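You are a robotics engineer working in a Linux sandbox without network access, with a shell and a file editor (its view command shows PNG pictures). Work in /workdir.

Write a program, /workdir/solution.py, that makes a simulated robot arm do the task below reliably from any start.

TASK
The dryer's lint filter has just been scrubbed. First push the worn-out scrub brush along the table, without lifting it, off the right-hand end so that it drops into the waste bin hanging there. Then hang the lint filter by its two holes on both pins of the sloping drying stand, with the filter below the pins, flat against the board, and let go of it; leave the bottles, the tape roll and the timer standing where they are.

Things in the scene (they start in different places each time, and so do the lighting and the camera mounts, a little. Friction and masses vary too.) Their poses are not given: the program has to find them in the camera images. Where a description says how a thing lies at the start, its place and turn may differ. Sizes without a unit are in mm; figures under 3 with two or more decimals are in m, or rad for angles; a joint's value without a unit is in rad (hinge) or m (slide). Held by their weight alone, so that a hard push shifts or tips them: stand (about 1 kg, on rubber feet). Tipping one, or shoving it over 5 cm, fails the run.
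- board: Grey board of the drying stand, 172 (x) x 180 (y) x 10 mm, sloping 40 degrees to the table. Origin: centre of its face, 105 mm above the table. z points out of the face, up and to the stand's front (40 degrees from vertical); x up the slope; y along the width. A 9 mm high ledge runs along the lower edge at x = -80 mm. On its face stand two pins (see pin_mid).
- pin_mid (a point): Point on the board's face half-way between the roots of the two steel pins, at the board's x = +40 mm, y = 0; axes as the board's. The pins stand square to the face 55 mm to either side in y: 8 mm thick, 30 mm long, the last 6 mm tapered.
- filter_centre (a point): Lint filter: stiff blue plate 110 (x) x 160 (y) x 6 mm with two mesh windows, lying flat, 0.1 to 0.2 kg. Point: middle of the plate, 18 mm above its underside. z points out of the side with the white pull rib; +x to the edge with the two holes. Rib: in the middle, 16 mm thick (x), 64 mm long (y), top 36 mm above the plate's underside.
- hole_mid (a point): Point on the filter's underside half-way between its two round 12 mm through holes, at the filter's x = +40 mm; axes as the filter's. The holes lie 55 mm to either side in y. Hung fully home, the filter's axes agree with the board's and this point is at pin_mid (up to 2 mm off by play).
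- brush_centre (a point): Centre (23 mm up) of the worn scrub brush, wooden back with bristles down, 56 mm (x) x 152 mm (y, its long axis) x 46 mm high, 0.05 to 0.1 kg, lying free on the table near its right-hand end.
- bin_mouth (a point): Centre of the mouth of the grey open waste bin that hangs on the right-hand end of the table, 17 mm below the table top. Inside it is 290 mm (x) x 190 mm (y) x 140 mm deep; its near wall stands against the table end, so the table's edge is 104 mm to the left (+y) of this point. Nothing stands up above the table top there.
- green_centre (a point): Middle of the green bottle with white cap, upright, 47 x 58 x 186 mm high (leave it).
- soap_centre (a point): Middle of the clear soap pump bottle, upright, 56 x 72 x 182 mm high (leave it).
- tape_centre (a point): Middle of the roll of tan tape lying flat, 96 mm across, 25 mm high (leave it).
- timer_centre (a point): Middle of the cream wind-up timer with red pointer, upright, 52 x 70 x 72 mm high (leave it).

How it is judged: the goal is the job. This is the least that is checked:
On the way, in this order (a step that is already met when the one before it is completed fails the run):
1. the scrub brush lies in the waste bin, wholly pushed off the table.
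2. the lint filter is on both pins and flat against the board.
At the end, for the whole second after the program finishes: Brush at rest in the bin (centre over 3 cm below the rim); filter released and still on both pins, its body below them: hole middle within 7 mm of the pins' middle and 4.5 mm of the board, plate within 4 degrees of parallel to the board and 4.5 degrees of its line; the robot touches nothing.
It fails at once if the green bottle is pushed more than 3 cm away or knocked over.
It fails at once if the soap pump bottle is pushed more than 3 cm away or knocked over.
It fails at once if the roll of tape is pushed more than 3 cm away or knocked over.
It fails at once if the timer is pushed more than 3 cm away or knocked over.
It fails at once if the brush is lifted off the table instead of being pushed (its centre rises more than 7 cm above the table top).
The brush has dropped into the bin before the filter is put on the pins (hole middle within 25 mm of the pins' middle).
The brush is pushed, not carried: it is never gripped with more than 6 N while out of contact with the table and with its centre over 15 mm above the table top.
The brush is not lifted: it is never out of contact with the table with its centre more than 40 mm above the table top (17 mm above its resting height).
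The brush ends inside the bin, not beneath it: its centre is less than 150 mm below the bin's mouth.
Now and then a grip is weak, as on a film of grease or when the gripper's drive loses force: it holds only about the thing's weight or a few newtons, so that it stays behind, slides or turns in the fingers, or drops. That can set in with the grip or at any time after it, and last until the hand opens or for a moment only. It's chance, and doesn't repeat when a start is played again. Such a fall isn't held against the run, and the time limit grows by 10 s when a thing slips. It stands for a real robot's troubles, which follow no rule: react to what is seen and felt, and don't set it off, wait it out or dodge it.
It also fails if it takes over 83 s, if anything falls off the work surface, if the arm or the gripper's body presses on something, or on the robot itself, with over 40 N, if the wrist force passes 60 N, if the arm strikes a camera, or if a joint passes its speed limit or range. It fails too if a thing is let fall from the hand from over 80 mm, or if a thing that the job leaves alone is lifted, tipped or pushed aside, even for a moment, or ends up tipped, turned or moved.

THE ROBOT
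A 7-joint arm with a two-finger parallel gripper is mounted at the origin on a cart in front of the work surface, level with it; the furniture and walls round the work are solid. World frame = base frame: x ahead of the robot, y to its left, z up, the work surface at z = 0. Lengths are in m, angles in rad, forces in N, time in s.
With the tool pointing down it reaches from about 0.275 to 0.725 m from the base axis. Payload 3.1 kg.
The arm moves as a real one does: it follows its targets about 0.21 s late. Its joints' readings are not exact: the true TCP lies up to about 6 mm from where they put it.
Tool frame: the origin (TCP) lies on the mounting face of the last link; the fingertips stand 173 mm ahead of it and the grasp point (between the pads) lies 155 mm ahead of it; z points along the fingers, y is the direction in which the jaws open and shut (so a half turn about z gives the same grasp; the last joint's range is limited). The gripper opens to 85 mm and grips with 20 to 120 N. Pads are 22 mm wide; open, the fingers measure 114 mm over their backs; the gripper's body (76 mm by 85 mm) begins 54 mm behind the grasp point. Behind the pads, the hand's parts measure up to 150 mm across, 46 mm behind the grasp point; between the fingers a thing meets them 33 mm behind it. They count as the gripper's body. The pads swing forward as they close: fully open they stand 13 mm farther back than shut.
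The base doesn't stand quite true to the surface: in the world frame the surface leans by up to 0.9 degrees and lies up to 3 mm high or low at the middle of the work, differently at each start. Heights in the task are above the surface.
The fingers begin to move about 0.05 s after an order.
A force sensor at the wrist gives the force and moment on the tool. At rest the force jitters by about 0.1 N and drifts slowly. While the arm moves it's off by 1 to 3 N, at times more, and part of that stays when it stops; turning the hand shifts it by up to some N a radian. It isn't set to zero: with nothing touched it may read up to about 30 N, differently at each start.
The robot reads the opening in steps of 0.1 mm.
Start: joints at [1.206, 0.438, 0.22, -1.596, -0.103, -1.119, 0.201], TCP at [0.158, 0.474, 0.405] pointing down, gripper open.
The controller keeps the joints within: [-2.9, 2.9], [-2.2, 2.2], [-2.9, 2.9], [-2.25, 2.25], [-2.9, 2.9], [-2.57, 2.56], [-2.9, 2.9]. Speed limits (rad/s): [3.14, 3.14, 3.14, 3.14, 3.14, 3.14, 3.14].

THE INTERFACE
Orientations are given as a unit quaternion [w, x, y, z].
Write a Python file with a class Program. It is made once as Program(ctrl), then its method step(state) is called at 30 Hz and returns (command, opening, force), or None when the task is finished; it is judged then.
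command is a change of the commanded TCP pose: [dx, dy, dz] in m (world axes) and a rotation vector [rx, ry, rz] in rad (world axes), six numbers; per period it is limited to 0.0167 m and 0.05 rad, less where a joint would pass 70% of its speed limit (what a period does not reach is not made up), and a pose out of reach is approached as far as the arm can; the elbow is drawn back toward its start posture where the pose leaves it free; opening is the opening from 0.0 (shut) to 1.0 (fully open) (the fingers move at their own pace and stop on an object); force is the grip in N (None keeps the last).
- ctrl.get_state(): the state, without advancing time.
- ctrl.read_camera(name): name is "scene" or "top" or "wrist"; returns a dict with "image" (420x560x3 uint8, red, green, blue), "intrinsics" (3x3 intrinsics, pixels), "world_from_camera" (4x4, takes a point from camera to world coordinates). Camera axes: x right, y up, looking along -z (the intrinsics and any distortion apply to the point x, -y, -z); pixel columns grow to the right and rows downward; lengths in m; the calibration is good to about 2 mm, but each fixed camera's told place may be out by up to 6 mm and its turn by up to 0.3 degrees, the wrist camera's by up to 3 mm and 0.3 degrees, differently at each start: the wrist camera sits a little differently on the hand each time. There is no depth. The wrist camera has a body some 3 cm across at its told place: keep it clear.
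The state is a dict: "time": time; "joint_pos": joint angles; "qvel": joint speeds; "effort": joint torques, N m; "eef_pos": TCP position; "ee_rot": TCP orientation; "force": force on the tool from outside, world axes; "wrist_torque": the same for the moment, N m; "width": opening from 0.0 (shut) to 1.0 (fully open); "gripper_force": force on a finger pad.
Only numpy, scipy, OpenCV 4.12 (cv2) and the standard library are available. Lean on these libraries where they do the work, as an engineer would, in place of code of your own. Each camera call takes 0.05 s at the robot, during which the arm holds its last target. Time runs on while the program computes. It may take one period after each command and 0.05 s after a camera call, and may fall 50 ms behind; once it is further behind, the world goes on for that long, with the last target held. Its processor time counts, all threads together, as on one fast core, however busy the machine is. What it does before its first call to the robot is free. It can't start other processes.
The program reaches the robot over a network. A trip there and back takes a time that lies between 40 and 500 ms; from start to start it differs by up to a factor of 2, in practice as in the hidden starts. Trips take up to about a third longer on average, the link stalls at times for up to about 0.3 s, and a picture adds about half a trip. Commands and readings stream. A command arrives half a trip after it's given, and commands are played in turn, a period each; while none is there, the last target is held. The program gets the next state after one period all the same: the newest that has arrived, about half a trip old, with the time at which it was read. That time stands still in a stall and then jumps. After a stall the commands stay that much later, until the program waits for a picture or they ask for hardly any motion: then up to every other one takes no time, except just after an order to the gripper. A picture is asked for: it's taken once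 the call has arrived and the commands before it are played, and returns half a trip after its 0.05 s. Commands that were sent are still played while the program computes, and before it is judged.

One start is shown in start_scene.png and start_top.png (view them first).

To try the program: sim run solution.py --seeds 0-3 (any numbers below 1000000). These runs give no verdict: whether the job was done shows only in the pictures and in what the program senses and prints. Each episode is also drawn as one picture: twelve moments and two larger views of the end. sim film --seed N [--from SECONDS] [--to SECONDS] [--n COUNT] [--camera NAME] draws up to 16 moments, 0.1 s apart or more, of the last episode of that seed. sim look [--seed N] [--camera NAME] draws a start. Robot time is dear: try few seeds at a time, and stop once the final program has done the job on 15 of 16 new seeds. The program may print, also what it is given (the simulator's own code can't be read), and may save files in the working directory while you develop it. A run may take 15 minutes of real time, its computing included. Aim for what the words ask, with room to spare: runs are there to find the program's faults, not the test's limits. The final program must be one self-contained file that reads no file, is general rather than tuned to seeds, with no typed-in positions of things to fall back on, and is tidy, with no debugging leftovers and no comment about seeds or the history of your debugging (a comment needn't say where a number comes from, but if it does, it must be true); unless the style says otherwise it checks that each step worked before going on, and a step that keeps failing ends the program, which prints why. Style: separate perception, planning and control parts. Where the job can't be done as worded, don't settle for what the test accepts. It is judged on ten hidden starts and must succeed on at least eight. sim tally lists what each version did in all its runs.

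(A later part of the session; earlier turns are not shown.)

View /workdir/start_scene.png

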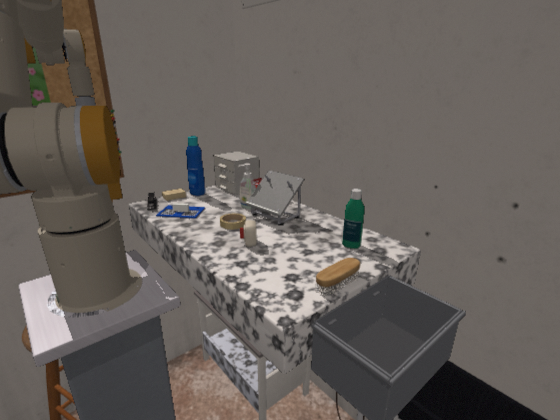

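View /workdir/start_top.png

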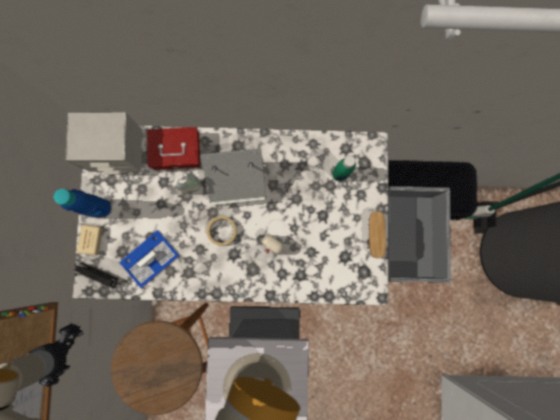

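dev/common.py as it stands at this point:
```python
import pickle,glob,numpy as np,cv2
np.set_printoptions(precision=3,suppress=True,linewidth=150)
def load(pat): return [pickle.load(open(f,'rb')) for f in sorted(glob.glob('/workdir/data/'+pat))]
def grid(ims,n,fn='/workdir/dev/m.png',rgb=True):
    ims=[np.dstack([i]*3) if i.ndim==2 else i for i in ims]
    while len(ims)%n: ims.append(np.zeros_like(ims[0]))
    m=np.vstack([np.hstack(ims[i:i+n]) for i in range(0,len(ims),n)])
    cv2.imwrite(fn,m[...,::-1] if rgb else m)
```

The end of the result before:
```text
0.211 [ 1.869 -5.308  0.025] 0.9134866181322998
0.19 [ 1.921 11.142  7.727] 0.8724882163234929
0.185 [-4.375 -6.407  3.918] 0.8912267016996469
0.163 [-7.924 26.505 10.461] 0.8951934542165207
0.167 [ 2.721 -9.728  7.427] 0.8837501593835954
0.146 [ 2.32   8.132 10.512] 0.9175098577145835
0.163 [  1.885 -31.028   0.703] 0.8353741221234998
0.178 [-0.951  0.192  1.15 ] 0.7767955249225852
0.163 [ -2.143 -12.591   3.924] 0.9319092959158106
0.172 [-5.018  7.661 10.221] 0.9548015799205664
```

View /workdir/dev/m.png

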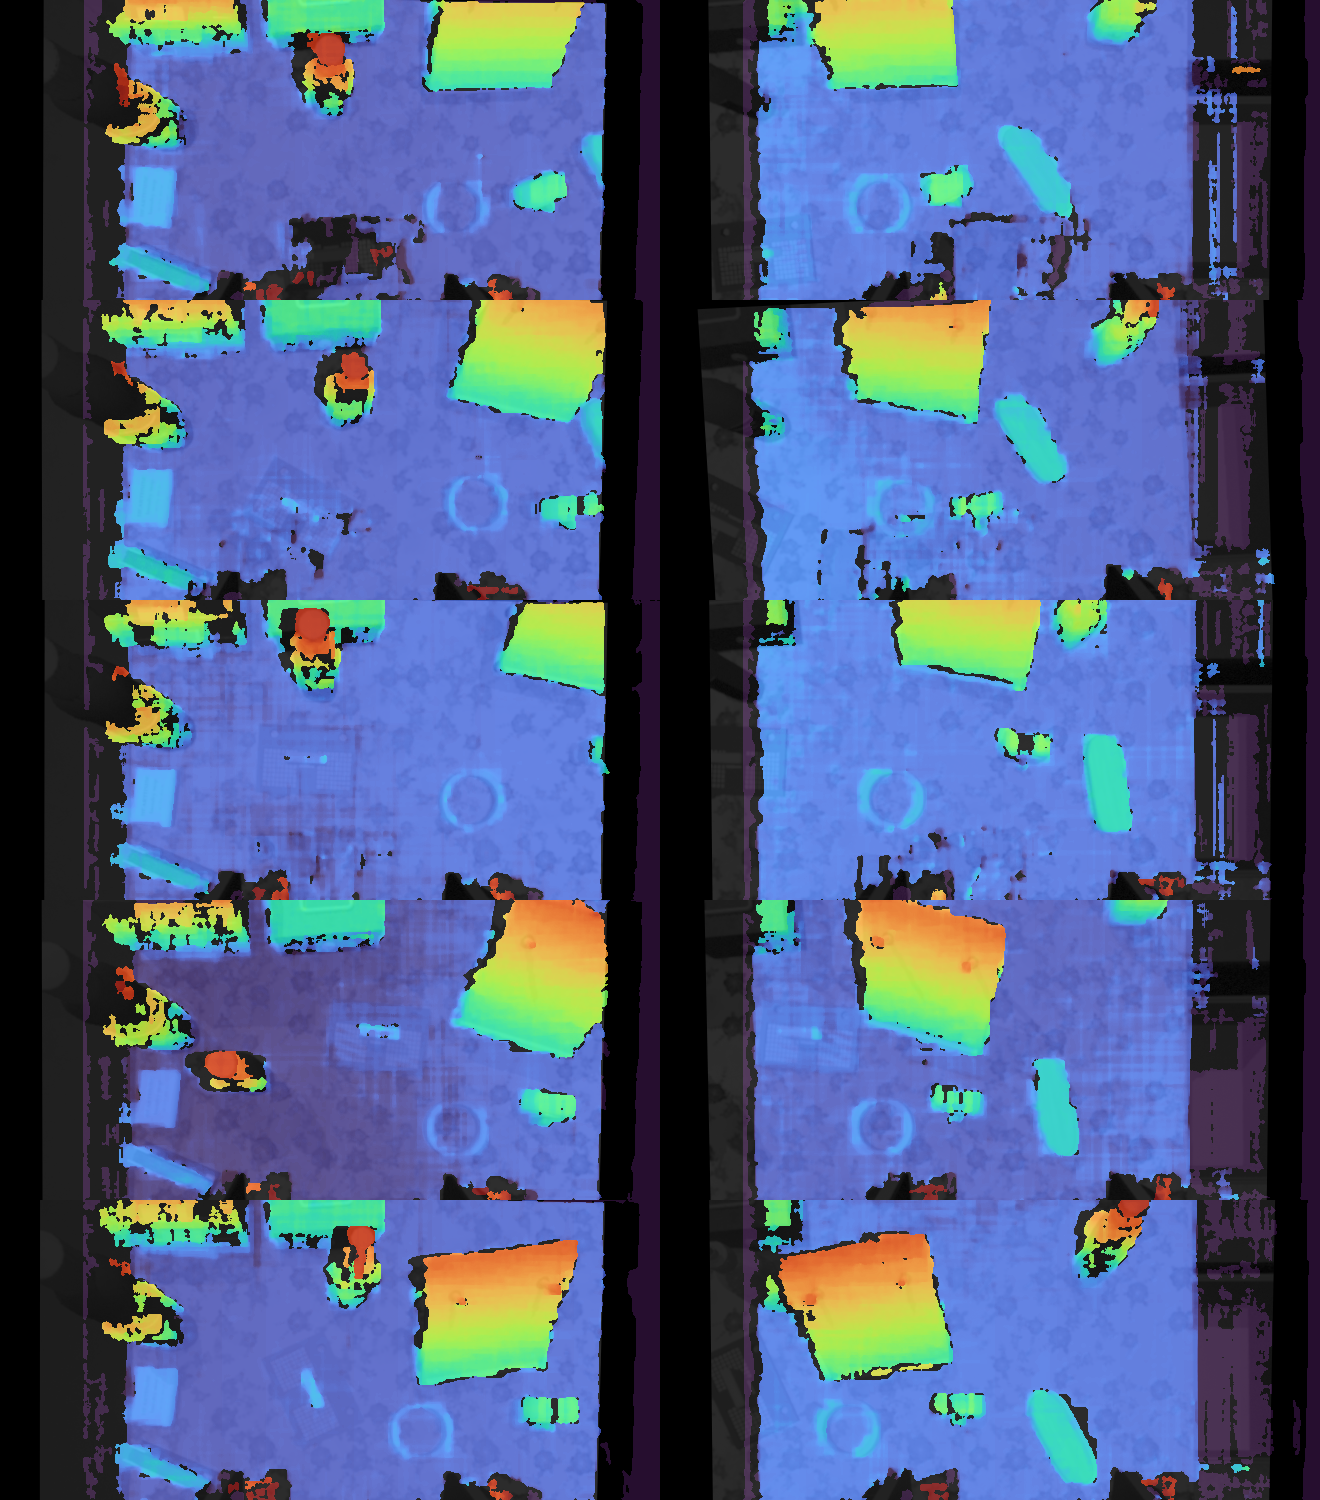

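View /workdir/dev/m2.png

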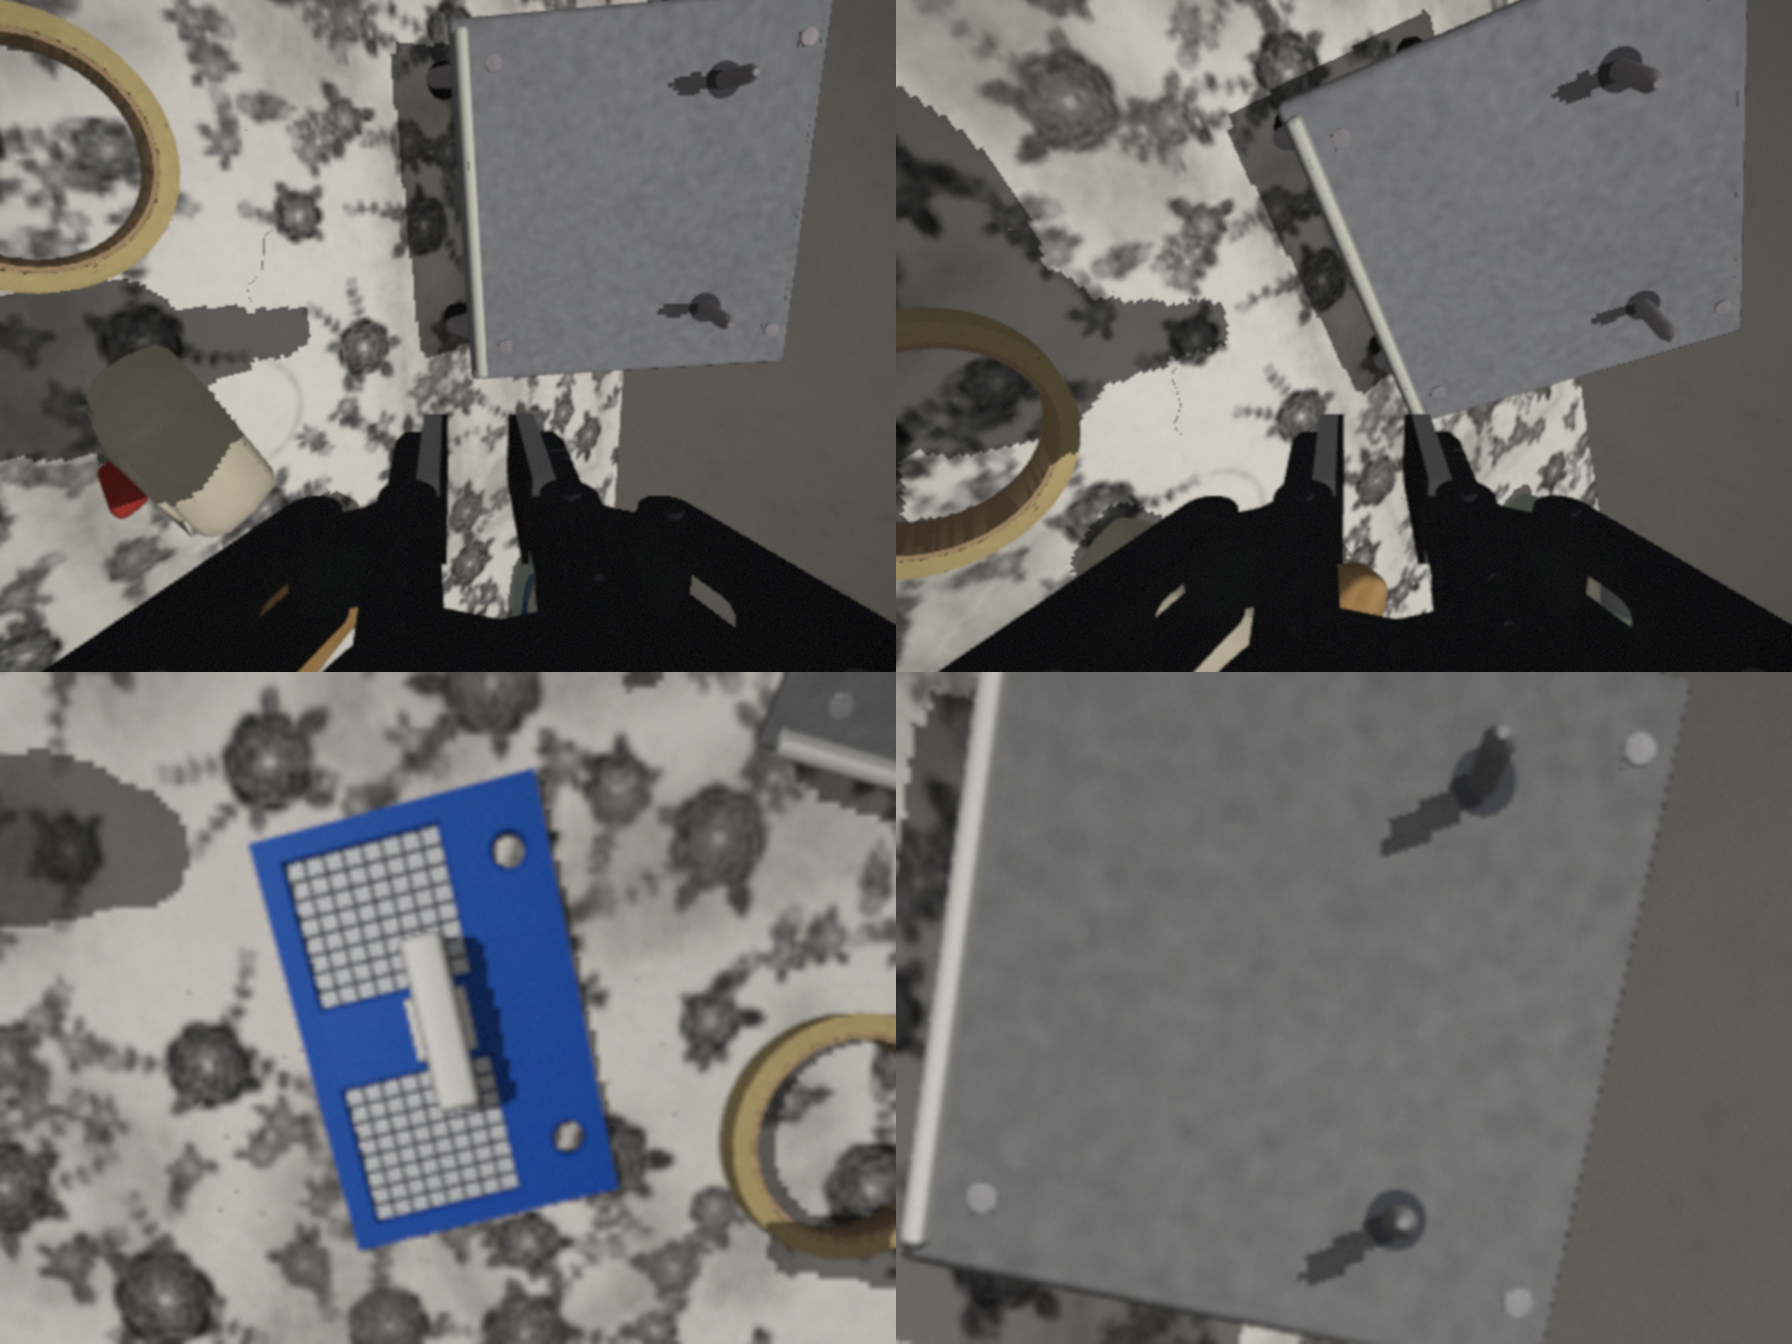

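```bash
cd /workdir; cat > solution.py <<'E'
"""Push the scrub brush into the bin, then hang the lint filter on the drying stand.

Perception turns pictures into poses and an obstacle cloud, planning turns those into hand
poses and push strokes, and control runs the arm. Program ties the three together as one
generator that yields a command per period. Poses are 4x4 matrices; units are m, rad, N, s.
"""
from collections import deque
from dataclasses import dataclass
from itertools import product

import cv2
import numpy as np
from scipy.optimize import least_squares
from scipy.spatial.transform import Rotation

cv2.setNumThreads(1)

# Robot
PERIOD = 1 / 30
MAX_OPENING = 0.085
REACH = (0.275, 0.725)
SHOULDER = np.array([0.0, 0.0, 0.366])
FOREARM_END_BACK, FOREARM_END_SIDE = 0.187, 0.074    # offsets of the forearm's end from the TCP
CAMERA_IN_TOOL = np.array([0.0745, -0.008, 0.031])
CAMERA_PITCH = 0.31

# Things
FILTER_HALF = (0.055, 0.080)
FILTER_THICKNESS = 0.006
RIB_THICKNESS, RIB_TOP = 0.016, 0.036
HOLE_X, HOLE_Y, HOLE_RADIUS = 0.040, 0.055, 0.006    # the pins have the same x and y on the board
BOARD_HALF = (0.086, 0.090)
BOARD_THICKNESS, BOARD_HEIGHT, BOARD_SLOPE = 0.010, 0.105, np.radians(40)
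PIN_LENGTH, COLLAR_RADIUS = 0.030, 0.008
BRUSH_HALF_WIDTH, BRUSH_HALF_LENGTH, BRUSH_HEIGHT = 0.028, 0.076, 0.046
BIN_HALF = (0.145, 0.095)
BIN_RIM, BIN_RIM_Z, BIN_FLOOR_Z, BIN_FROM_EDGE = 0.012, -0.017, -0.157, 0.104
TIMER_HEIGHT, BOTTLE_HEIGHT = 0.072, 0.186


class Failure(Exception):
    """The job cannot go on."""


class Retry(Exception):
    """This attempt at a step went wrong; another may work."""


# --------------------------------------------------------------------------------------------
# Geometry
# --------------------------------------------------------------------------------------------

def make_pose(position=(0, 0, 0), rotvec=(0, 0, 0)):
    pose = np.eye(4)
    pose[:3, :3] = cv2.Rodrigues(np.array(rotvec, float))[0]
    pose[:3, 3] = position
    return pose


def shift(x=0.0, y=0.0, z=0.0):
    return make_pose((x, y, z))


def turn(x=0.0, y=0.0, z=0.0):
    return make_pose(rotvec=(x, y, z))


def apply(pose, points):
    return np.asarray(points) @ pose[:3, :3].T + pose[:3, 3]


def relative(frame, pose):
    """The pose as seen from the frame."""
    return np.linalg.solve(frame, pose)


def rotvec_of(matrix):
    return Rotation.from_matrix(matrix[:3, :3]).as_rotvec()


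def difference(a, b):
    """Distance and angle between two poses."""
    step = relative(a, b)
    return np.linalg.norm(step[:3, 3]), np.linalg.norm(rotvec_of(step))


def wrap(angle):
    return (angle + np.pi) % (2 * np.pi) - np.pi


def grid_points(xs, ys, z):
    return np.array(list(product(xs, ys, [z])))


def rectangle(half_x, half_y, z=0.0):
    return np.array([[half_x, half_y, z], [half_x, -half_y, z],
                     [-half_x, -half_y, z], [-half_x, half_y, z]])


def outline(corners, spacing=0.012):
    """Points round a closed polygon."""
    return np.vstack([np.linspace(a, b, int(np.linalg.norm(b - a) / spacing) + 1, endpoint=False)
                      for a, b in zip(corners, np.roll(corners, -1, axis=0))])


def fingertip_z(opening):
    """How far the fingertips stand ahead of the TCP."""
    return 0.173 - 0.013 * (opening / MAX_OPENING) ** 2.5


# --------------------------------------------------------------------------------------------
# Perception
# --------------------------------------------------------------------------------------------

class View:
    """A calibrated picture. Rows from last_row down show the hand and are ignored."""

    def __init__(self, shot, opening=None):
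        self.image = shot["image"].astype(np.float32)
        self.intrinsics = np.asarray(shot["intrinsics"])
        self.pose = np.asarray(shot["world_from_camera"]) @ np.diag([1.0, -1.0, -1.0, 1.0])
        self.centre = self.pose[:3, 3]
        self.matrix = self.intrinsics @ np.linalg.inv(self.pose)[:3]
        self.last_row, self.columns = self.image.shape[:2]
        if opening is not None:
            to_tips = np.arctan2(CAMERA_IN_TOOL[0] - 0.011, fingertip_z(opening) - CAMERA_IN_TOOL[2])
            self.last_row = int(self.intrinsics[1, 2]
                                + self.intrinsics[1, 1] * np.tan(to_tips - CAMERA_PITCH))

    def project(self, points):
        pixels = points @ self.matrix[:, :3].T + self.matrix[:, 3]
        return pixels[..., :2] / pixels[..., 2:]

    def on_level(self, pixels, z):
        """Where the pixels' rays meet the horizontal plane at height z."""
        rays = np.c_[pixels, np.ones(len(pixels))] @ np.linalg.inv(self.matrix[:, :3]).T
        return self.centre + rays * ((z - self.centre[2]) / rays[:, 2:])

    def sees(self, pixels):
        return ((pixels > 1) & (pixels < (self.columns - 2, self.last_row))).all(axis=-1)

    def blueness(self):
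        red, blue = self.image[..., 0], self.image[..., 2]
        return (blue - red) / (blue + red + 80)

    def wood_mask(self):
        hue, saturation, value = cv2.split(cv2.cvtColor(
            cv2.GaussianBlur(self.image, (3, 3), 0), cv2.COLOR_RGB2HSV))
        return (hue > 20) & (hue < 45) & (saturation > 0.36) & (value > 25)


def sample(image, pixels):
    return cv2.remap(image, pixels.astype(np.float32), None, cv2.INTER_LINEAR,
                     borderMode=cv2.BORDER_REPLICATE)


def blobs(mask, min_area):
    """Outer contours in a mask, largest first."""
    contours, _ = cv2.findContours(mask.astype(np.uint8), cv2.RETR_EXTERNAL, cv2.CHAIN_APPROX_NONE)
    return sorted((c[:, 0] for c in contours if cv2.contourArea(c) >= min_area),
                  key=cv2.contourArea, reverse=True)


def footprint(view, contour, z):
    """Centre, long axis angle, length and width of a blob that lies at height z."""
    points = view.on_level(contour, z)[:, :2].astype(np.float32)
    centre, (a, b), degrees = cv2.minAreaRect(points)
    return np.array(centre), np.radians(degrees + (90 if b > a else 0)), max(a, b), min(a, b)


def within_reach(point, slack=0.06):
    return point[0] > 0 and REACH[0] - slack < np.hypot(*point[:2]) < REACH[1] + slack


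@dataclass
class Edges:
    """Points on the outline of a plate, its outward normals there, and its two faces' heights."""
    points: np.ndarray
    normals: np.ndarray
    top: float
    bottom: float

    @classmethod
    def of(cls, parts, top, bottom):
        return cls(np.vstack([p for p, _ in parts]), np.vstack([n for _, n in parts]), top, bottom)

    def silhouette(self, eye):
        """The points, each on the face that bounds the plate when seen from the eye."""
        side_shows = ((eye - self.points) * self.normals).sum(axis=1) > 0
        return self.points + np.outer(np.where(side_shows, self.bottom, self.top), [0, 0, 1])


def straight_sides(corners):
    """Edge points and outward normals along a clockwise run of corners."""
    parts = []
    for a, b in zip(corners[:-1], corners[1:]):
        length = np.linalg.norm(b - a)
        points = np.linspace(a, b, int(length / 0.003))[2:-2]
        parts.append((points, np.tile(np.cross([0, 0, 1], b - a) / length, (len(points), 1))))
    return parts


def pin_circles(radius, sign):
    """Edge points and normals round both holes (sign -1) or both pin collars (sign +1)."""
    angles = np.linspace(0, 2 * np.pi, 24, endpoint=False)
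    radial = np.c_[np.cos(angles), np.sin(angles), np.zeros_like(angles)]
    return [(radius * radial + (HOLE_X, y, 0), sign * radial) for y in (HOLE_Y, -HOLE_Y)]


FILTER_EDGES = [Edges.of(straight_sides(rectangle(*FILTER_HALF)[[0, 1, 2, 3, 0]])
                         + pin_circles(HOLE_RADIUS, -1), FILTER_THICKNESS, 0.0)]
BOARD_EDGES = [Edges.of(straight_sides(rectangle(*BOARD_HALF)[[3, 0, 1, 2]]), 0.0, -BOARD_THICKNESS),
               Edges.of(pin_circles(COLLAR_RADIUS, 1), 0.0, 0.0)]


class EdgeScan:
    """Edge strength in one view along the normals of a model's projected outline."""
    STEP = 0.5

    def __init__(self, view, strength, edges, pose, span, hidden=None):
        eye = apply(np.linalg.inv(pose), view.centre)
        points = np.vstack([e.silhouette(eye) for e in edges])
        normals = np.vstack([e.normals for e in edges])
        pixels = view.project(apply(pose, points))
        along = view.project(apply(pose, points + 1e-4 * np.cross(normals, [0, 0, 1]))) - pixels
        outward = along[:, ::-1] * (1, -1) / np.linalg.norm(along, axis=1, keepdims=True)
        offsets = np.arange(-span - 1, span + 1.1, self.STEP)
        rays = pixels[:, None] + offsets[:, None] * outward[:, None]
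        keep = view.sees(pixels)
        if hidden is not None:
            keep &= sample(hidden, pixels[None])[0] == 0
        self.view, self.offsets = view, offsets[2:-2]
        self.points, self.pixels, self.outward = points[keep], pixels[keep], outward[keep]
        self.strength = strength(rays)[keep]

    def displacement(self, pose):
        """How far the outline of the given pose lies from the scanned one, in pixels."""
        return ((self.view.project(apply(pose, self.points)) - self.pixels) * self.outward).sum(axis=1)

    def peaks(self):
        """Offset of the strongest edge on each normal, and whether it is a real one."""
        rows = np.arange(len(self.points))
        best = np.argmax(self.strength[:, 1:-1], axis=1) + 1
        before, at, after = (self.strength[rows, best + k] for k in (-1, 0, 1))
        fraction = 0.5 * (after - before) / np.maximum(2 * at - before - after, 1e-6)
        return self.offsets[best] + self.STEP * fraction.clip(-1, 1), (at > 1) & (at >= before) & (at >= after)


def blue_edge_strength(view):
    """Strength of steps from blue to anything else; 1 is the weakest that counts."""
    image = view.blueness()

    def strength(rays):
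        profile = sample(image, rays)
        return (profile[:, :-4] - profile[:, 4:]) / 0.06
    return strength


def any_edge_strength(view):
    """Strength of steps in brightness or colour, either way; 1 is the weakest that counts."""
    image = np.log(view.image + 15)

    def strength(rays):
        profile = sample(image, rays)
        return np.linalg.norm(profile[:, :-4] - profile[:, 4:], axis=2) / 0.07
    return strength


def fit_edges(sources, edges, pose, sigma, spans, prior=None):
    """Pull a model's outline onto the edges in the pictures.

    sources are (view, strength, hidden mask); sigma says how far the six pose parameters may
    stray from the prior. Returns the pose and the share of the visible outline that fits.
    """
    prior = pose if prior is None else prior
    step = relative(prior, pose)
    params = np.r_[step[:3, 3], rotvec_of(step)] / sigma

    def pose_of(values):
        return prior @ make_pose(*np.split(values * sigma, 2))

    for span in spans:
        scans = [EdgeScan(view, strength, edges, pose_of(params), span, hidden)
                 for view, strength, hidden in sources]
        found, valid = map(np.concatenate, zip(*(scan.peaks() for scan in scans)))
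        if valid.sum() < 20:
            return pose, 0.0

        def misfit(values):
            return (np.concatenate([scan.displacement(pose_of(values)) for scan in scans]) - found)[valid]

        params = least_squares(lambda v: np.r_[misfit(v), v], params, loss="cauchy",
                               f_scale=max(0.7, span / 5), max_nfev=12, ftol=1e-4).x
    return pose_of(params), (np.abs(misfit(params)) < 1.0).sum() / len(valid)


def search_edges(sources, edges, pose, ranges, span):
    """The pose on a grid round the given one whose outline meets most edges.

    ranges maps a pose parameter's index to the values to try for it.
    """
    trials = np.zeros((np.prod([len(r) for r in ranges.values()]), 6))
    trials[:, list(ranges)] = list(product(*ranges.values()))
    score = np.zeros(len(trials))
    for view, strength, hidden in sources:
        scan = EdgeScan(view, strength, edges, pose, span, hidden)
        slopes = np.array([scan.displacement(pose @ make_pose(*np.split(1e-4 * unit, 2))) / 1e-4
                           for unit in np.eye(6)])
        columns = np.rint((trials @ slopes - scan.offsets[0]) / scan.STEP).astype(int)
        evidence = np.log1p(scan.strength.clip(0, 5))
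        score += evidence[np.arange(len(evidence)), columns.clip(0, evidence.shape[1] - 1)].sum(axis=1)
    return pose @ make_pose(*np.split(trials[np.argmax(score)], 2))


def filter_pattern_score(view, pose):
    """Share of probe points that are blue on the filter's solid band and not blue on its windows."""
    band = grid_points([0.030, 0.040, 0.048], [-0.07, -0.035, -0.02, 0.0, 0.02, 0.035, 0.07], FILTER_THICKNESS)
    windows = grid_points([-0.038, -0.030, -0.022], [-0.06, -0.05, -0.04, 0.04, 0.05, 0.06], FILTER_THICKNESS)
    pixels = view.project(apply(pose, np.vstack([band, windows])))
    blue = sample(view.blueness(), pixels[None])[0] > 0.17
    return np.mean(blue == (np.arange(len(pixels)) < len(band)))


def spot_filter(view):
    """Rough place of the filter: the blue blob in reach that comes closest to its size."""
    prints = [footprint(view, contour, 0.0) for contour in blobs(view.blueness() > 0.17, 150)]
    misfits = [(abs(length - 2 * FILTER_HALF[1]) + abs(width - 2 * FILTER_HALF[0]), tuple(centre))
               for centre, _, length, width in prints if within_reach(centre)]
    return np.r_[min(misfits)[1], 0.0] if misfits else None


def find_filter(view):
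    """Pose of the filter's underside, whichever way it leans, or None if it is not in view."""
    sources = [(view, blue_edge_strength(view), None)]
    model = rectangle(*FILTER_HALF, FILTER_THICKNESS / 2)
    best, best_fit = None, 0.6
    for contour in blobs(view.blueness() > 0.17, 1000)[:3]:
        quad = cv2.approxPolyN(contour, 4).reshape(-1, 2).astype(float)
        if len(quad) < 4:
            continue
        if cv2.contourArea(quad.astype(np.float32), oriented=True) < 0:
            quad = quad[::-1]
        for k in range(4):
            _, rotvecs, positions, errors = cv2.solvePnPGeneric(
                model, np.roll(quad, k, axis=0), view.intrinsics, None, flags=cv2.SOLVEPNP_IPPE)
            for rotvec, position, error in zip(rotvecs, positions, np.ravel(errors)):
                pose = view.pose @ make_pose(position.ravel(), rotvec.ravel())
                plausible = error < 6 and pose[2, 2] > 0.3 and -0.05 < pose[2, 3] < 0.2
                if plausible and filter_pattern_score(view, pose) > 0.75:
                    pose, fit = fit_edges(sources, FILTER_EDGES, pose, np.repeat([0.02, 0.2], 3), (6, 3, 2))
                    if fit > best_fit:
                        best, best_fit = pose, fit
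    return best


def track_filter(view, expected):
    """Pose of the filter in the fingers, or None if it is not near the expected one."""
    sigma = np.array([0.004, 0.008, 0.008, 0.1, 0.004, 0.02])
    pose, fit = fit_edges([(view, blue_edge_strength(view), None)], FILTER_EDGES, expected, sigma, (16, 8, 3, 2))
    return pose if fit > 0.65 else None


def shows_rib(view, pose):
    """Whether the side with the white rib is up."""
    pixels = view.project(apply(pose, grid_points([0.0], np.linspace(-0.008, 0.008, 5), RIB_TOP)))
    return np.median(sample(view.blueness(), pixels[None])) < 0.17


def find_brush(view, edge_y):
    """The brush on the table as (x, y, angle of its long axis), or None."""
    best, best_misfit = None, 0.04
    for contour in blobs(view.wood_mask(), 150):
        centre, angle, length, width = footprint(view, contour, BRUSH_HEIGHT - 0.01)
        misfit = abs(length - 2 * BRUSH_HALF_LENGTH) + abs(width - 2 * BRUSH_HALF_WIDTH)
        if misfit < best_misfit and centre[1] > edge_y - 0.02 and within_reach(centre):
            best, best_misfit = np.r_[centre, wrap(2 * angle) / 2], misfit
    return best


def find_bin(view):
    """Centre of the bin's mouth, from the step at the table's end and the rim's two ends."""
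    cell = 0.002

    def plan_view(xs, ys, z):
        x, y = np.meshgrid(xs, ys, indexing="ij")
        return sample(view.image, view.project(np.dstack([x, y, np.full_like(x, z)])))

    ys = np.arange(-REACH[1], 0, cell)
    brightness = plan_view(np.arange(REACH[0], REACH[1] + 0.08, cell), ys, 0.0).mean(axis=(0, 2))
    rise = sum(np.correlate(brightness, np.repeat([-1, 0, 1], [n, 1, n]) / n, "same") for n in (4, 30))
    edge_y = ys[30 + np.argmax(rise[30:-30])]

    xs = np.arange(REACH[0] - BIN_HALF[0], REACH[1] + BIN_HALF[0], cell)
    profile = np.log(plan_view(xs, edge_y - np.arange(0.03, 0.17, cell), BIN_RIM_Z) + 15)
    steps = np.linalg.norm(np.gradient(np.median(profile, axis=1), axis=0), axis=1) ** 0.5
    centres = np.arange(*REACH, cell)
    score = sum(np.interp(centres + side * half, xs, steps)
                for side in (-1, 1) for half in (BIN_HALF[0], BIN_HALF[0] + BIN_RIM))
    return np.array([centres[np.argmax(score)], edge_y - BIN_FROM_EDGE, BIN_RIM_Z])


def brush_in_bin(view, mouth):
    """Whether wood shows through the bin's mouth, and no larger than the brush looks from its floor."""
    opening = np.zeros(view.image.shape[:2], np.uint8)
    cv2.fillConvexPoly(opening, np.int32(view.project(mouth + rectangle(*BIN_HALF))), 1)
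    wood = blobs(view.wood_mask() & (opening > 0), 30)
    return bool(wood) and footprint(view, wood[0], BIN_FLOOR_Z + BRUSH_HEIGHT)[2] < 2.4 * BRUSH_HALF_LENGTH


def stereo_cloud(left, right):
    """Points seen in two views, scaled so that their heights are above the table."""
    baseline = np.linalg.norm(right.centre - left.centre)
    across = (right.centre - left.centre) / baseline
    down = np.cross([0, 0, -1], across)
    down /= np.linalg.norm(down)
    axes = np.array([across, down, np.cross(across, down)])
    focal, size = left.intrinsics[0, 0], (left.columns + 60, left.last_row)
    intrinsics = left.intrinsics + np.array([[0, 0, 50], [0, 0, 0], [0, 0, 0]])
    pair = [cv2.warpPerspective((70 * np.log(view.image.mean(axis=2) + 8) - 140).astype(np.uint8),
                                intrinsics @ axes @ np.linalg.inv(view.matrix[:, :3]), size)
            for view in (left, right)]
    least = int(focal * baseline / left.centre[2]) - 8
    matcher = cv2.StereoSGBM_create(least, 48, 5, P1=200, P2=1200, disp12MaxDiff=1, preFilterCap=15,
                                    uniquenessRatio=15, speckleWindowSize=80, speckleRange=1,
                                    mode=cv2.STEREO_SGBM_MODE_HH4)
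    disparity = matcher.compute(*pair) / 16
    rows, columns = np.nonzero(disparity >= least)
    rays = np.c_[columns, rows, np.ones(len(rows))] @ np.linalg.inv(intrinsics).T @ axes
    disparity = disparity[rows, columns]

    table = -rays[:, 2] * focal * baseline / left.centre[2]
    terms = np.c_[rays[:, :2], np.ones(len(rays))]
    bias = np.zeros(3)
    for tolerance in (2.5, 1.0, 0.5):
        flat = np.abs(disparity - table - terms @ bias) < tolerance
        bias = np.linalg.lstsq(terms[flat][::10], (disparity - table)[flat][::10], rcond=None)[0]
    return left.centre + rays * (focal * baseline / (disparity - terms @ bias))[:, None]


def board_pose(x, y, yaw):
    return shift(x, y, BOARD_HEIGHT) @ turn(z=yaw) @ turn(y=-BOARD_SLOPE)


def find_board(cloud, views):
    """Pose of the board: the largest patch of the cloud with its slope, fitted to its edges."""
    points = cloud[(np.abs(cloud[:, 2] - BOARD_HEIGHT) < 0.045) & (cloud[:, 0] < REACH[1] + 0.08)][::3]
    best = np.zeros((0, 3))
    for yaw in np.radians(np.arange(-60, 61, 2)):
        depth = points @ board_pose(0, 0, yaw)[:3, 2]
        counts, limits = np.histogram(depth, np.arange(-1, 1, 0.002))
        level = limits[np.argmax(np.convolve(counts, np.ones(4), "same"))]
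        patch = points[np.abs(depth - level) < 0.004]
        if len(patch) > len(best):
            best, frame = patch, board_pose(0, 0, yaw)
    if len(best) < 300:
        return None
    local = apply(np.linalg.inv(frame), best)
    counts, limits = np.histogram(local[:, 1], np.arange(-1, 1, 0.002))
    across = limits[np.argmax(np.convolve(counts, np.hanning(12).cumsum().tolist()
                                          + [5.5] * 71 + np.hanning(12).cumsum()[::-1].tolist(), "same"))]
    height = np.median(local[:, 2])
    pose = frame @ shift(-height / np.tan(BOARD_SLOPE), across, height)

    sources = [(view, any_edge_strength(view), None) for view in views]
    pose = search_edges(sources, BOARD_EDGES, pose, {0: np.linspace(-0.014, 0.014, 15),
                                                     1: np.linspace(-0.014, 0.014, 15),
                                                     5: np.radians(np.linspace(-4, 4, 9))}, 16)
    pose, fit = fit_edges(sources, BOARD_EDGES, pose, np.array([0.005] * 3 + [0.004, 0.004, 0.03]), (3, 2))
    return pose if fit > 0.3 else None


def refine_board(sightings, rough):
    """Pose of the board from close views, given as (view, pose of the filter that hides part of it)."""
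    sources = []
    for view, plate in sightings:
        hidden = np.zeros(view.image.shape[:2], np.uint8)
        corners = rectangle(FILTER_HALF[0] + 0.003, FILTER_HALF[1] + 0.002, FILTER_THICKNESS)
        cv2.fillConvexPoly(hidden, np.int32(view.project(apply(plate, corners))), 255)
        sources.append((view, any_edge_strength(view), hidden))
    pose = rough
    for size, count, span in ((0.009, 13, 32), (0.002, 7, 9)):
        steps = np.linspace(-size, size, count)
        pose = search_edges(sources, BOARD_EDGES, pose, {0: steps, 1: steps, 2: steps[::3], 5: 3 * steps[::2]}, span)
    pose, fit = fit_edges(sources, BOARD_EDGES, pose, np.array([0.01] * 3 + [0.006, 0.006, 0.03]), (3, 2, 2), rough)
    return pose if fit > 0.5 else None
E
cat > dev/t7.py <<'E'
import sys,time; sys.path.insert(0,'/workdir')
from common import *; from solution import *
def draw(im,view,edges,pose,k=1):
    eye=apply(np.linalg.inv(pose),view.centre)
    for e in edges:
        for u in view.project(apply(pose,e.silhouette(eye))): cv2.circle(im,tuple(np.int32(((u+.5)*k-.5)*16)),12,(255,0,0),-1,cv2.LINE_AA,4)
def ortho(v,pose,h=(.1,.1),z=0,s=.00025):
    x,y=np.meshgrid(np.arange(-h[0],h[0],s),-np.arange(-h[1],h[1],s));im=sample(v.image,v.project(apply(pose,np.dstack([x,y,0*x+z])))).astype(np.uint8)
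    for a in np.arange(-.09,.091,.01):
        for b in np.arange(-.09,.091,.01): cv2.circle(im,(int(round((a+h[0])/s)),int(round((b+h[1])/s))),2 if abs(a)<1e-4 or abs(b)<1e-4 else 1,(255,0,0),-1)
    return im
if __name__=='__main__':
  ims=[]
  for d in load('d0_*'):
    v=View(d['top']);m=find_bin(v);b=find_brush(v,m[1]+.104);f=spot_filter(v);print(m,b,f)
    im=d['top']['image'].copy();im=cv2.resize(im,None,fx=2,fy=2,interpolation=cv2.INTER_CUBIC)
    cv2.polylines(im,[np.int32(2*v.project(m+rectangle(*BIN_HALF))+1)],True,(255,0,0));
    if b is not None: cv2.polylines(im,[np.int32(2*v.project(apply(shift(*b[:2],.036)@turn(z=b[2]),rectangle(.076,.028)))+1)],True,(255,0,0))
    ims.append(im[320:620,580:940])
  grid(ims,6)
  ims=[]
  for d in load('e2_*'):
    V=[View(p,.085) for p in d['pics'][2:6]]
    t=time.process_time();f=find_filter(V[0]);f2=find_filter(V[1]);t1=time.process_time();c=np.vstack([stereo_cloud(*V[:2]),stereo_cloud(*V[2:])]);t2=time.process_time();B=find_board(c,V+[View(d['pics'][0])]);t3=time.process_time()
    print(t1-t,t2-t1,t3-t2,[None if x is None else (x[:3,3],np.degrees(rotvec_of(x))) for x in (f,f2,B)])
    if len(d['pics'])>6:
        W=[View(d['pics'][i],.017) for i in (7,8)]
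        B2=refine_board([(w,shift(0,0,-5)) for w in W],B);print(relative(B,B2))
        ims+=[ortho(W[0],B2),ortho(W[1],B2)]
  v=View(load('e1_*')[1]['pics'][2],.085);f=find_filter(v);print(f);ims+=[ortho(v,f,z=.006)]
  v=View(load('e2_*')[2]['pics'][4],.085);b=find_brush(v,-.4);ims+=[ortho(v,shift(*b[:2],.036)@turn(z=b[2]))]
  grid(ims,2,'m2.png')
E
cd dev; python3 t7.py
```

View /workdir/dev/m.png

View /workdir/dev/m2.png

```text
[ 0.475 -0.509 -0.017] [ 0.524 -0.195 -0.028] [0.454 0.272 0.   ]
[ 0.509 -0.517 -0.017] [ 0.511 -0.299 -0.263] [0.491 0.346 0.   ]
[ 0.487 -0.515 -0.017] [ 0.375 -0.177  0.023] [0.383 0.269 0.   ]
[ 0.461 -0.513 -0.017] [ 0.438 -0.289  0.378] [0.37  0.282 0.   ]
[ 0.523 -0.519 -0.017] [ 0.429 -0.279 -0.064] [0.407 0.236 0.   ]
[ 0.483 -0.515 -0.017] [ 0.357 -0.306  0.084] [0.459 0.353 0.   ]
[ 0.511 -0.519 -0.017] [ 0.432 -0.21  -0.044] [0.395 0.213 0.   ]
[ 0.461 -0.517 -0.017] [ 0.433 -0.19   0.135] [0.548 0.2   0.   ]
[ 0.491 -0.513 -0.017] [ 0.542 -0.16   0.553] [0.436 0.321 0.   ]
[ 0.511 -0.515 -0.017] [ 0.397 -0.19   0.467] [0.473 0.307 0.   ]
[ 0.479 -0.513 -0.017] [ 0.47  -0.263  0.14 ] [0.515 0.317 0.   ]
[ 0.501 -0.511 -0.017] [ 0.541 -0.168 -0.033] [0.429 0.259 0.   ]
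[ 0.469 -0.515 -0.017] [ 0.468 -0.259  0.056] [0.463 0.242 0.   ]
[ 0.491 -0.511 -0.017] [ 0.45  -0.232  0.593] [0.447 0.295 0.   ]
[ 0.499 -0.523 -0.017] [ 0.456 -0.269  0.176] [0.406 0.366 0.   ]
[ 0.491 -0.513 -0.017] [ 0.512 -0.211 -0.034] [0.382 0.256 0.   ]
[ 0.521 -0.509 -0.017] [ 0.404 -0.157 -0.659] [0.49  0.279 0.   ]
[ 0.485 -0.507 -0.017] [ 0.433 -0.32   0.158] [0.479 0.313 0.   ]
0.015077903999999975 0.8181904310000001 0.730913192 [None, None, (array([0.674, 0.044, 0.109]), array([  1.396, -39.976,   0.   ]))]
[[ 0.999 -0.041  0.01  -0.008]
 [ 0.041  0.999 -0.011  0.004]
 [-0.01   0.011  1.    -0.007]
 [ 0.     0.     0.     1.   ]]
0.016423042000000443 0.6844354419999998 0.6840248739999994 [None, None, (array([ 0.647, -0.   ,  0.106]), array([ -3.143, -39.936, -10.549]))]
0.0632135810000003 0.877633823 0.6220749209999994 [None, None, (array([ 0.682, -0.059,  0.104]), array([ -4.535, -39.802, -10.549]))]
0.05108998600000092 0.6467018469999992 0.7774974150000009 [None, None, (array([ 0.595, -0.012,  0.101]), array([ -5.24 , -39.799, -16.302]))]
0.06270499199999868 0.7770489880000007 0.7022829579999996 [None, None, (array([0.548, 0.067, 0.102]), array([  2.444, -39.965,   8.631]))]
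None
Traceback (most recent call last):
  File "/workdir/dev/t7.py", line 30, in <module>
    v=View(load('e1_*')[1]['pics'][2],.085);f=find_filter(v);print(f);ims+=[ortho(v,f,z=.006)]
                                                                            ~~~~~^^^^^^^^^^^^
  File "/workdir/dev/t7.py", line 8, in ortho
    x,y=np.meshgrid(np.arange(-h[0],h[0],s),-np.arange(-h[1],h[1],s));im=sample(v.image,v.project(apply(pose,np.dstack([x,y,0*x+z])))).astype(np.uint8)
                                                                                                  ~~~~~^^^^^^^^^^^^^^^^^^^^^^^^^^^^^
  File "/workdir/solution.py", line 69, in apply
    return np.asarray(points) @ pose[:3, :3].T + pose[:3, 3]
                                ~~~~^^^^^^^^
TypeError: 'NoneType' object is not subscriptable
```

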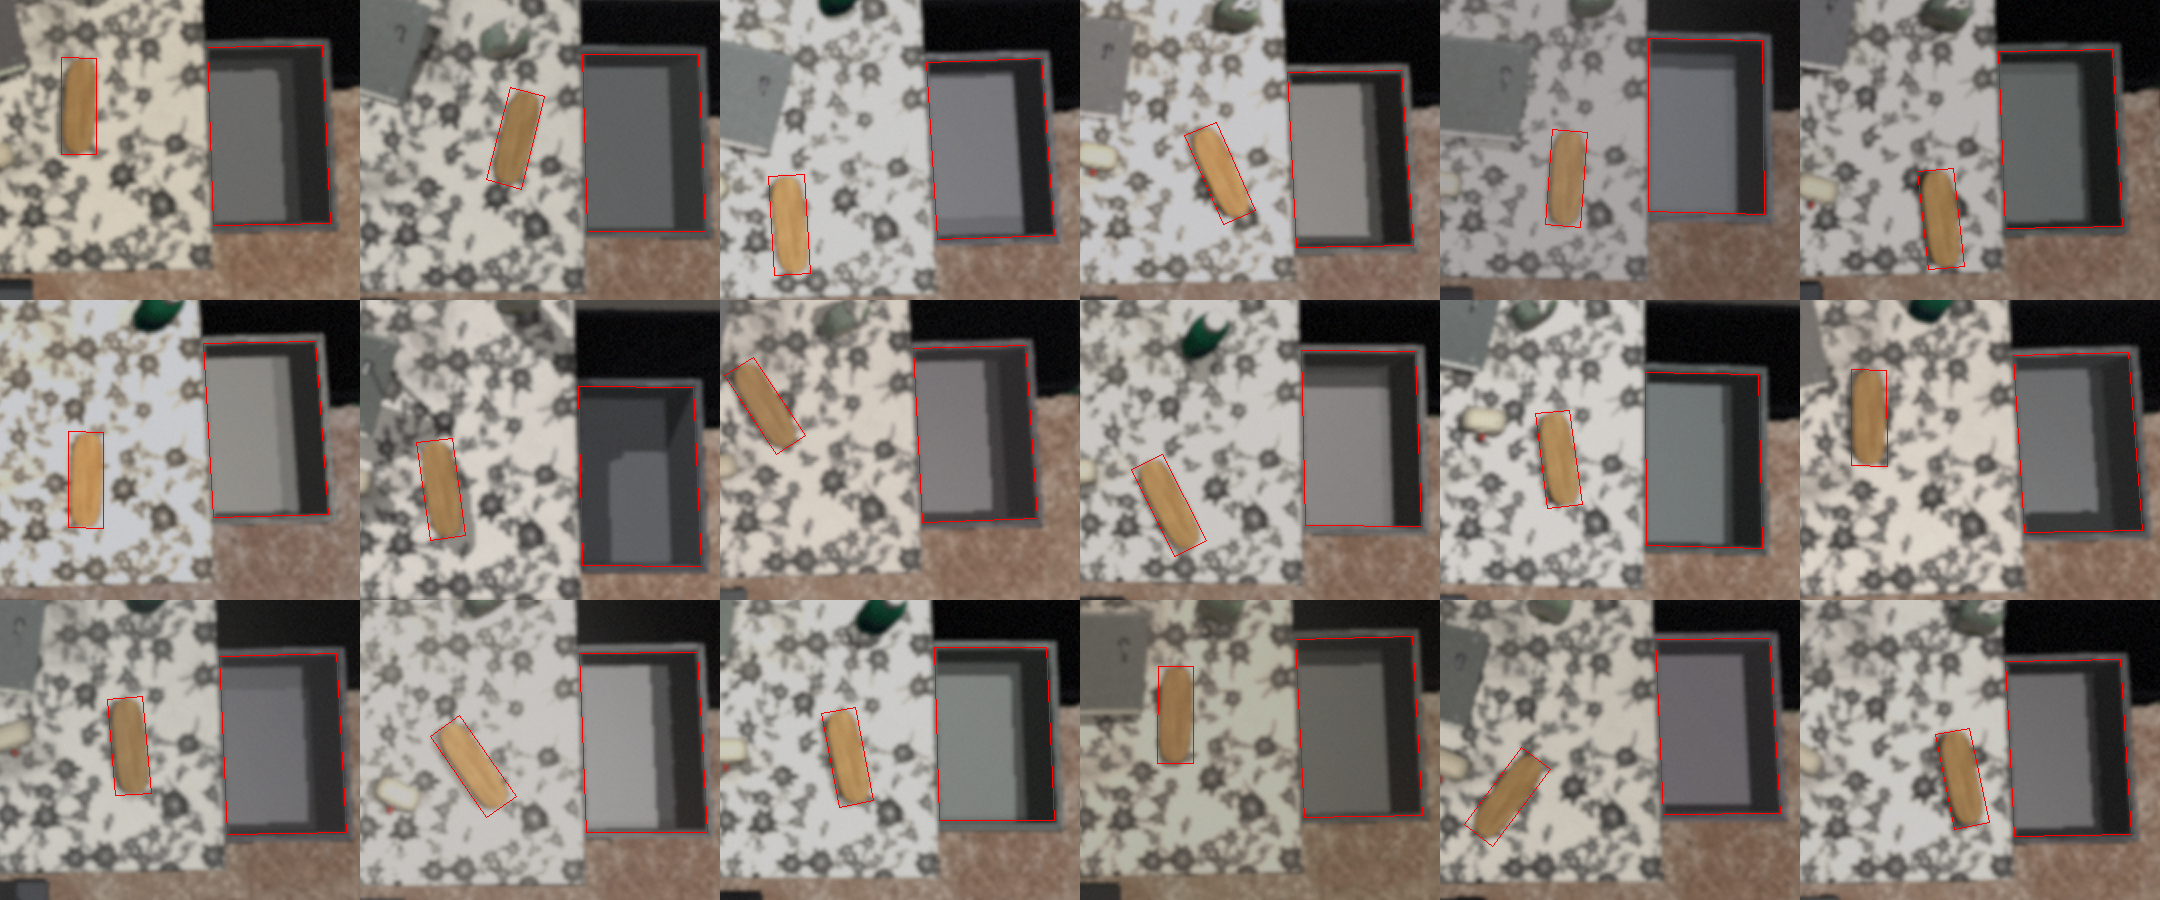

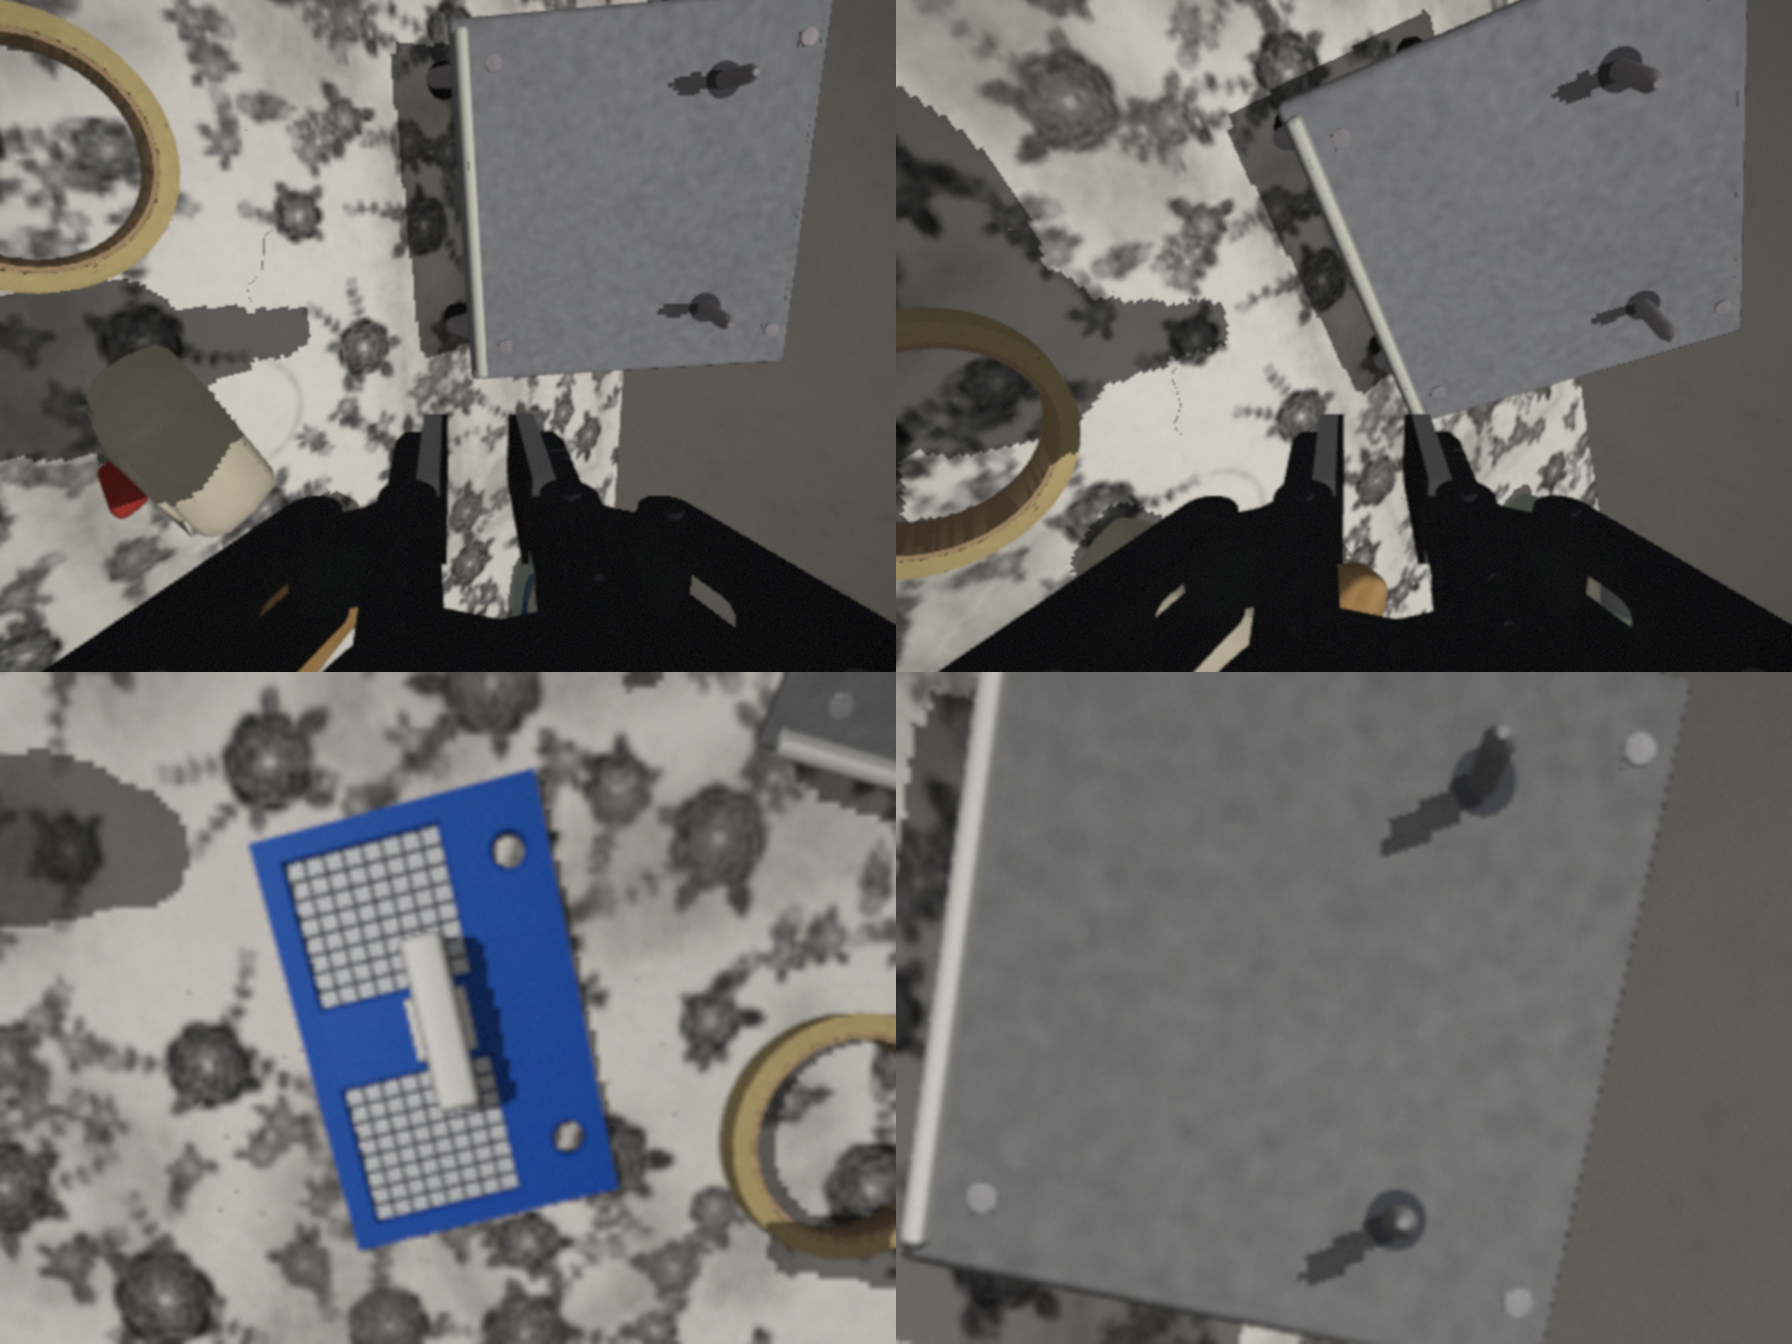

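```bash
cd /workdir/dev; cat > t8.py <<'E'
from t7 import *
view=View(load('e1_*')[1]['pics'][2],.085)
model = rectangle(*FILTER_HALF, FILTER_THICKNESS / 2)
for contour in blobs(view.blueness() > 0.17, 1000)[:3]:
    quad = cv2.approxPolyN(contour, 4).reshape(-1, 2).astype(float);print(quad, cv2.contourArea(quad.astype(np.float32), oriented=True))
    if cv2.contourArea(quad.astype(np.float32), oriented=True) < 0: quad=quad[::-1]
    for k in range(4):
        _, rotvecs, positions, errors = cv2.solvePnPGeneric(model, np.roll(quad, k, axis=0), view.intrinsics, None, flags=cv2.SOLVEPNP_IPPE)
        for r,p,e in zip(rotvecs,positions,np.ravel(errors)):
            pose=view.pose@make_pose(p.ravel(),r.ravel());print(e,pose[:3,3],pose[2,2],filter_pattern_score(view,pose))
E
python3 t8.py
```

```text
[[333. 161.]
 [252. 181.]
 [217.  52.]
 [307.  30.]] 11755.5
97.00654869897494 [0.473 0.274 0.148] -0.6169312633663975 0.6410256410256411
104.24494253061954 [0.478 0.252 0.147] -0.43250241349564683 0.5641025641025641
92.18374306616683 [0.476 0.264 0.01 ] -0.9501087510146728 0.8461538461538461
92.2766045056336 [0.474 0.266 0.01 ] -0.9502437942125302 0.8205128205128205
97.0107066353547 [0.478 0.252 0.147] -0.34157237518564365 0.48717948717948717
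112.0264285456128 [0.473 0.274 0.148] 0.08678679330407855 0.5384615384615384
63.04026322606836 [0.476 0.264 0.01 ] -0.9977316443511461 0.8461538461538461
63.16113272901262 [0.474 0.266 0.01 ] -0.9603951532818578 0.8461538461538461
[[102.  33.]
 [ 80.  77.]
 [  0.  66.]
 [  0. -14.]] 5961.0
63.34944245876944 [ 0.569  0.575 -0.058] -0.7070295515375395 0.38461538461538464
68.71533100810124 [ 0.561  0.599 -0.091] -0.7383885764584107 0.5384615384615384
61.750125129900944 [ 0.586  0.653 -0.173] -0.9359856890828638 0.5384615384615384
62.029987286783715 [ 0.583  0.661 -0.203] -0.8035308011889426 0.5384615384615384
67.2419090639345 [ 0.569  0.575 -0.058] -0.24765004478482056 0.4358974358974359
91.05703285627044 [ 0.561  0.599 -0.091] 0.8176633992858976 0.38461538461538464
53.56061843622053 [ 0.586  0.653 -0.173] -0.959810246006021 0.5128205128205128
86.40234864561639 [ 0.583  0.661 -0.203] 0.8450788955165983 0.6410256410256411
```

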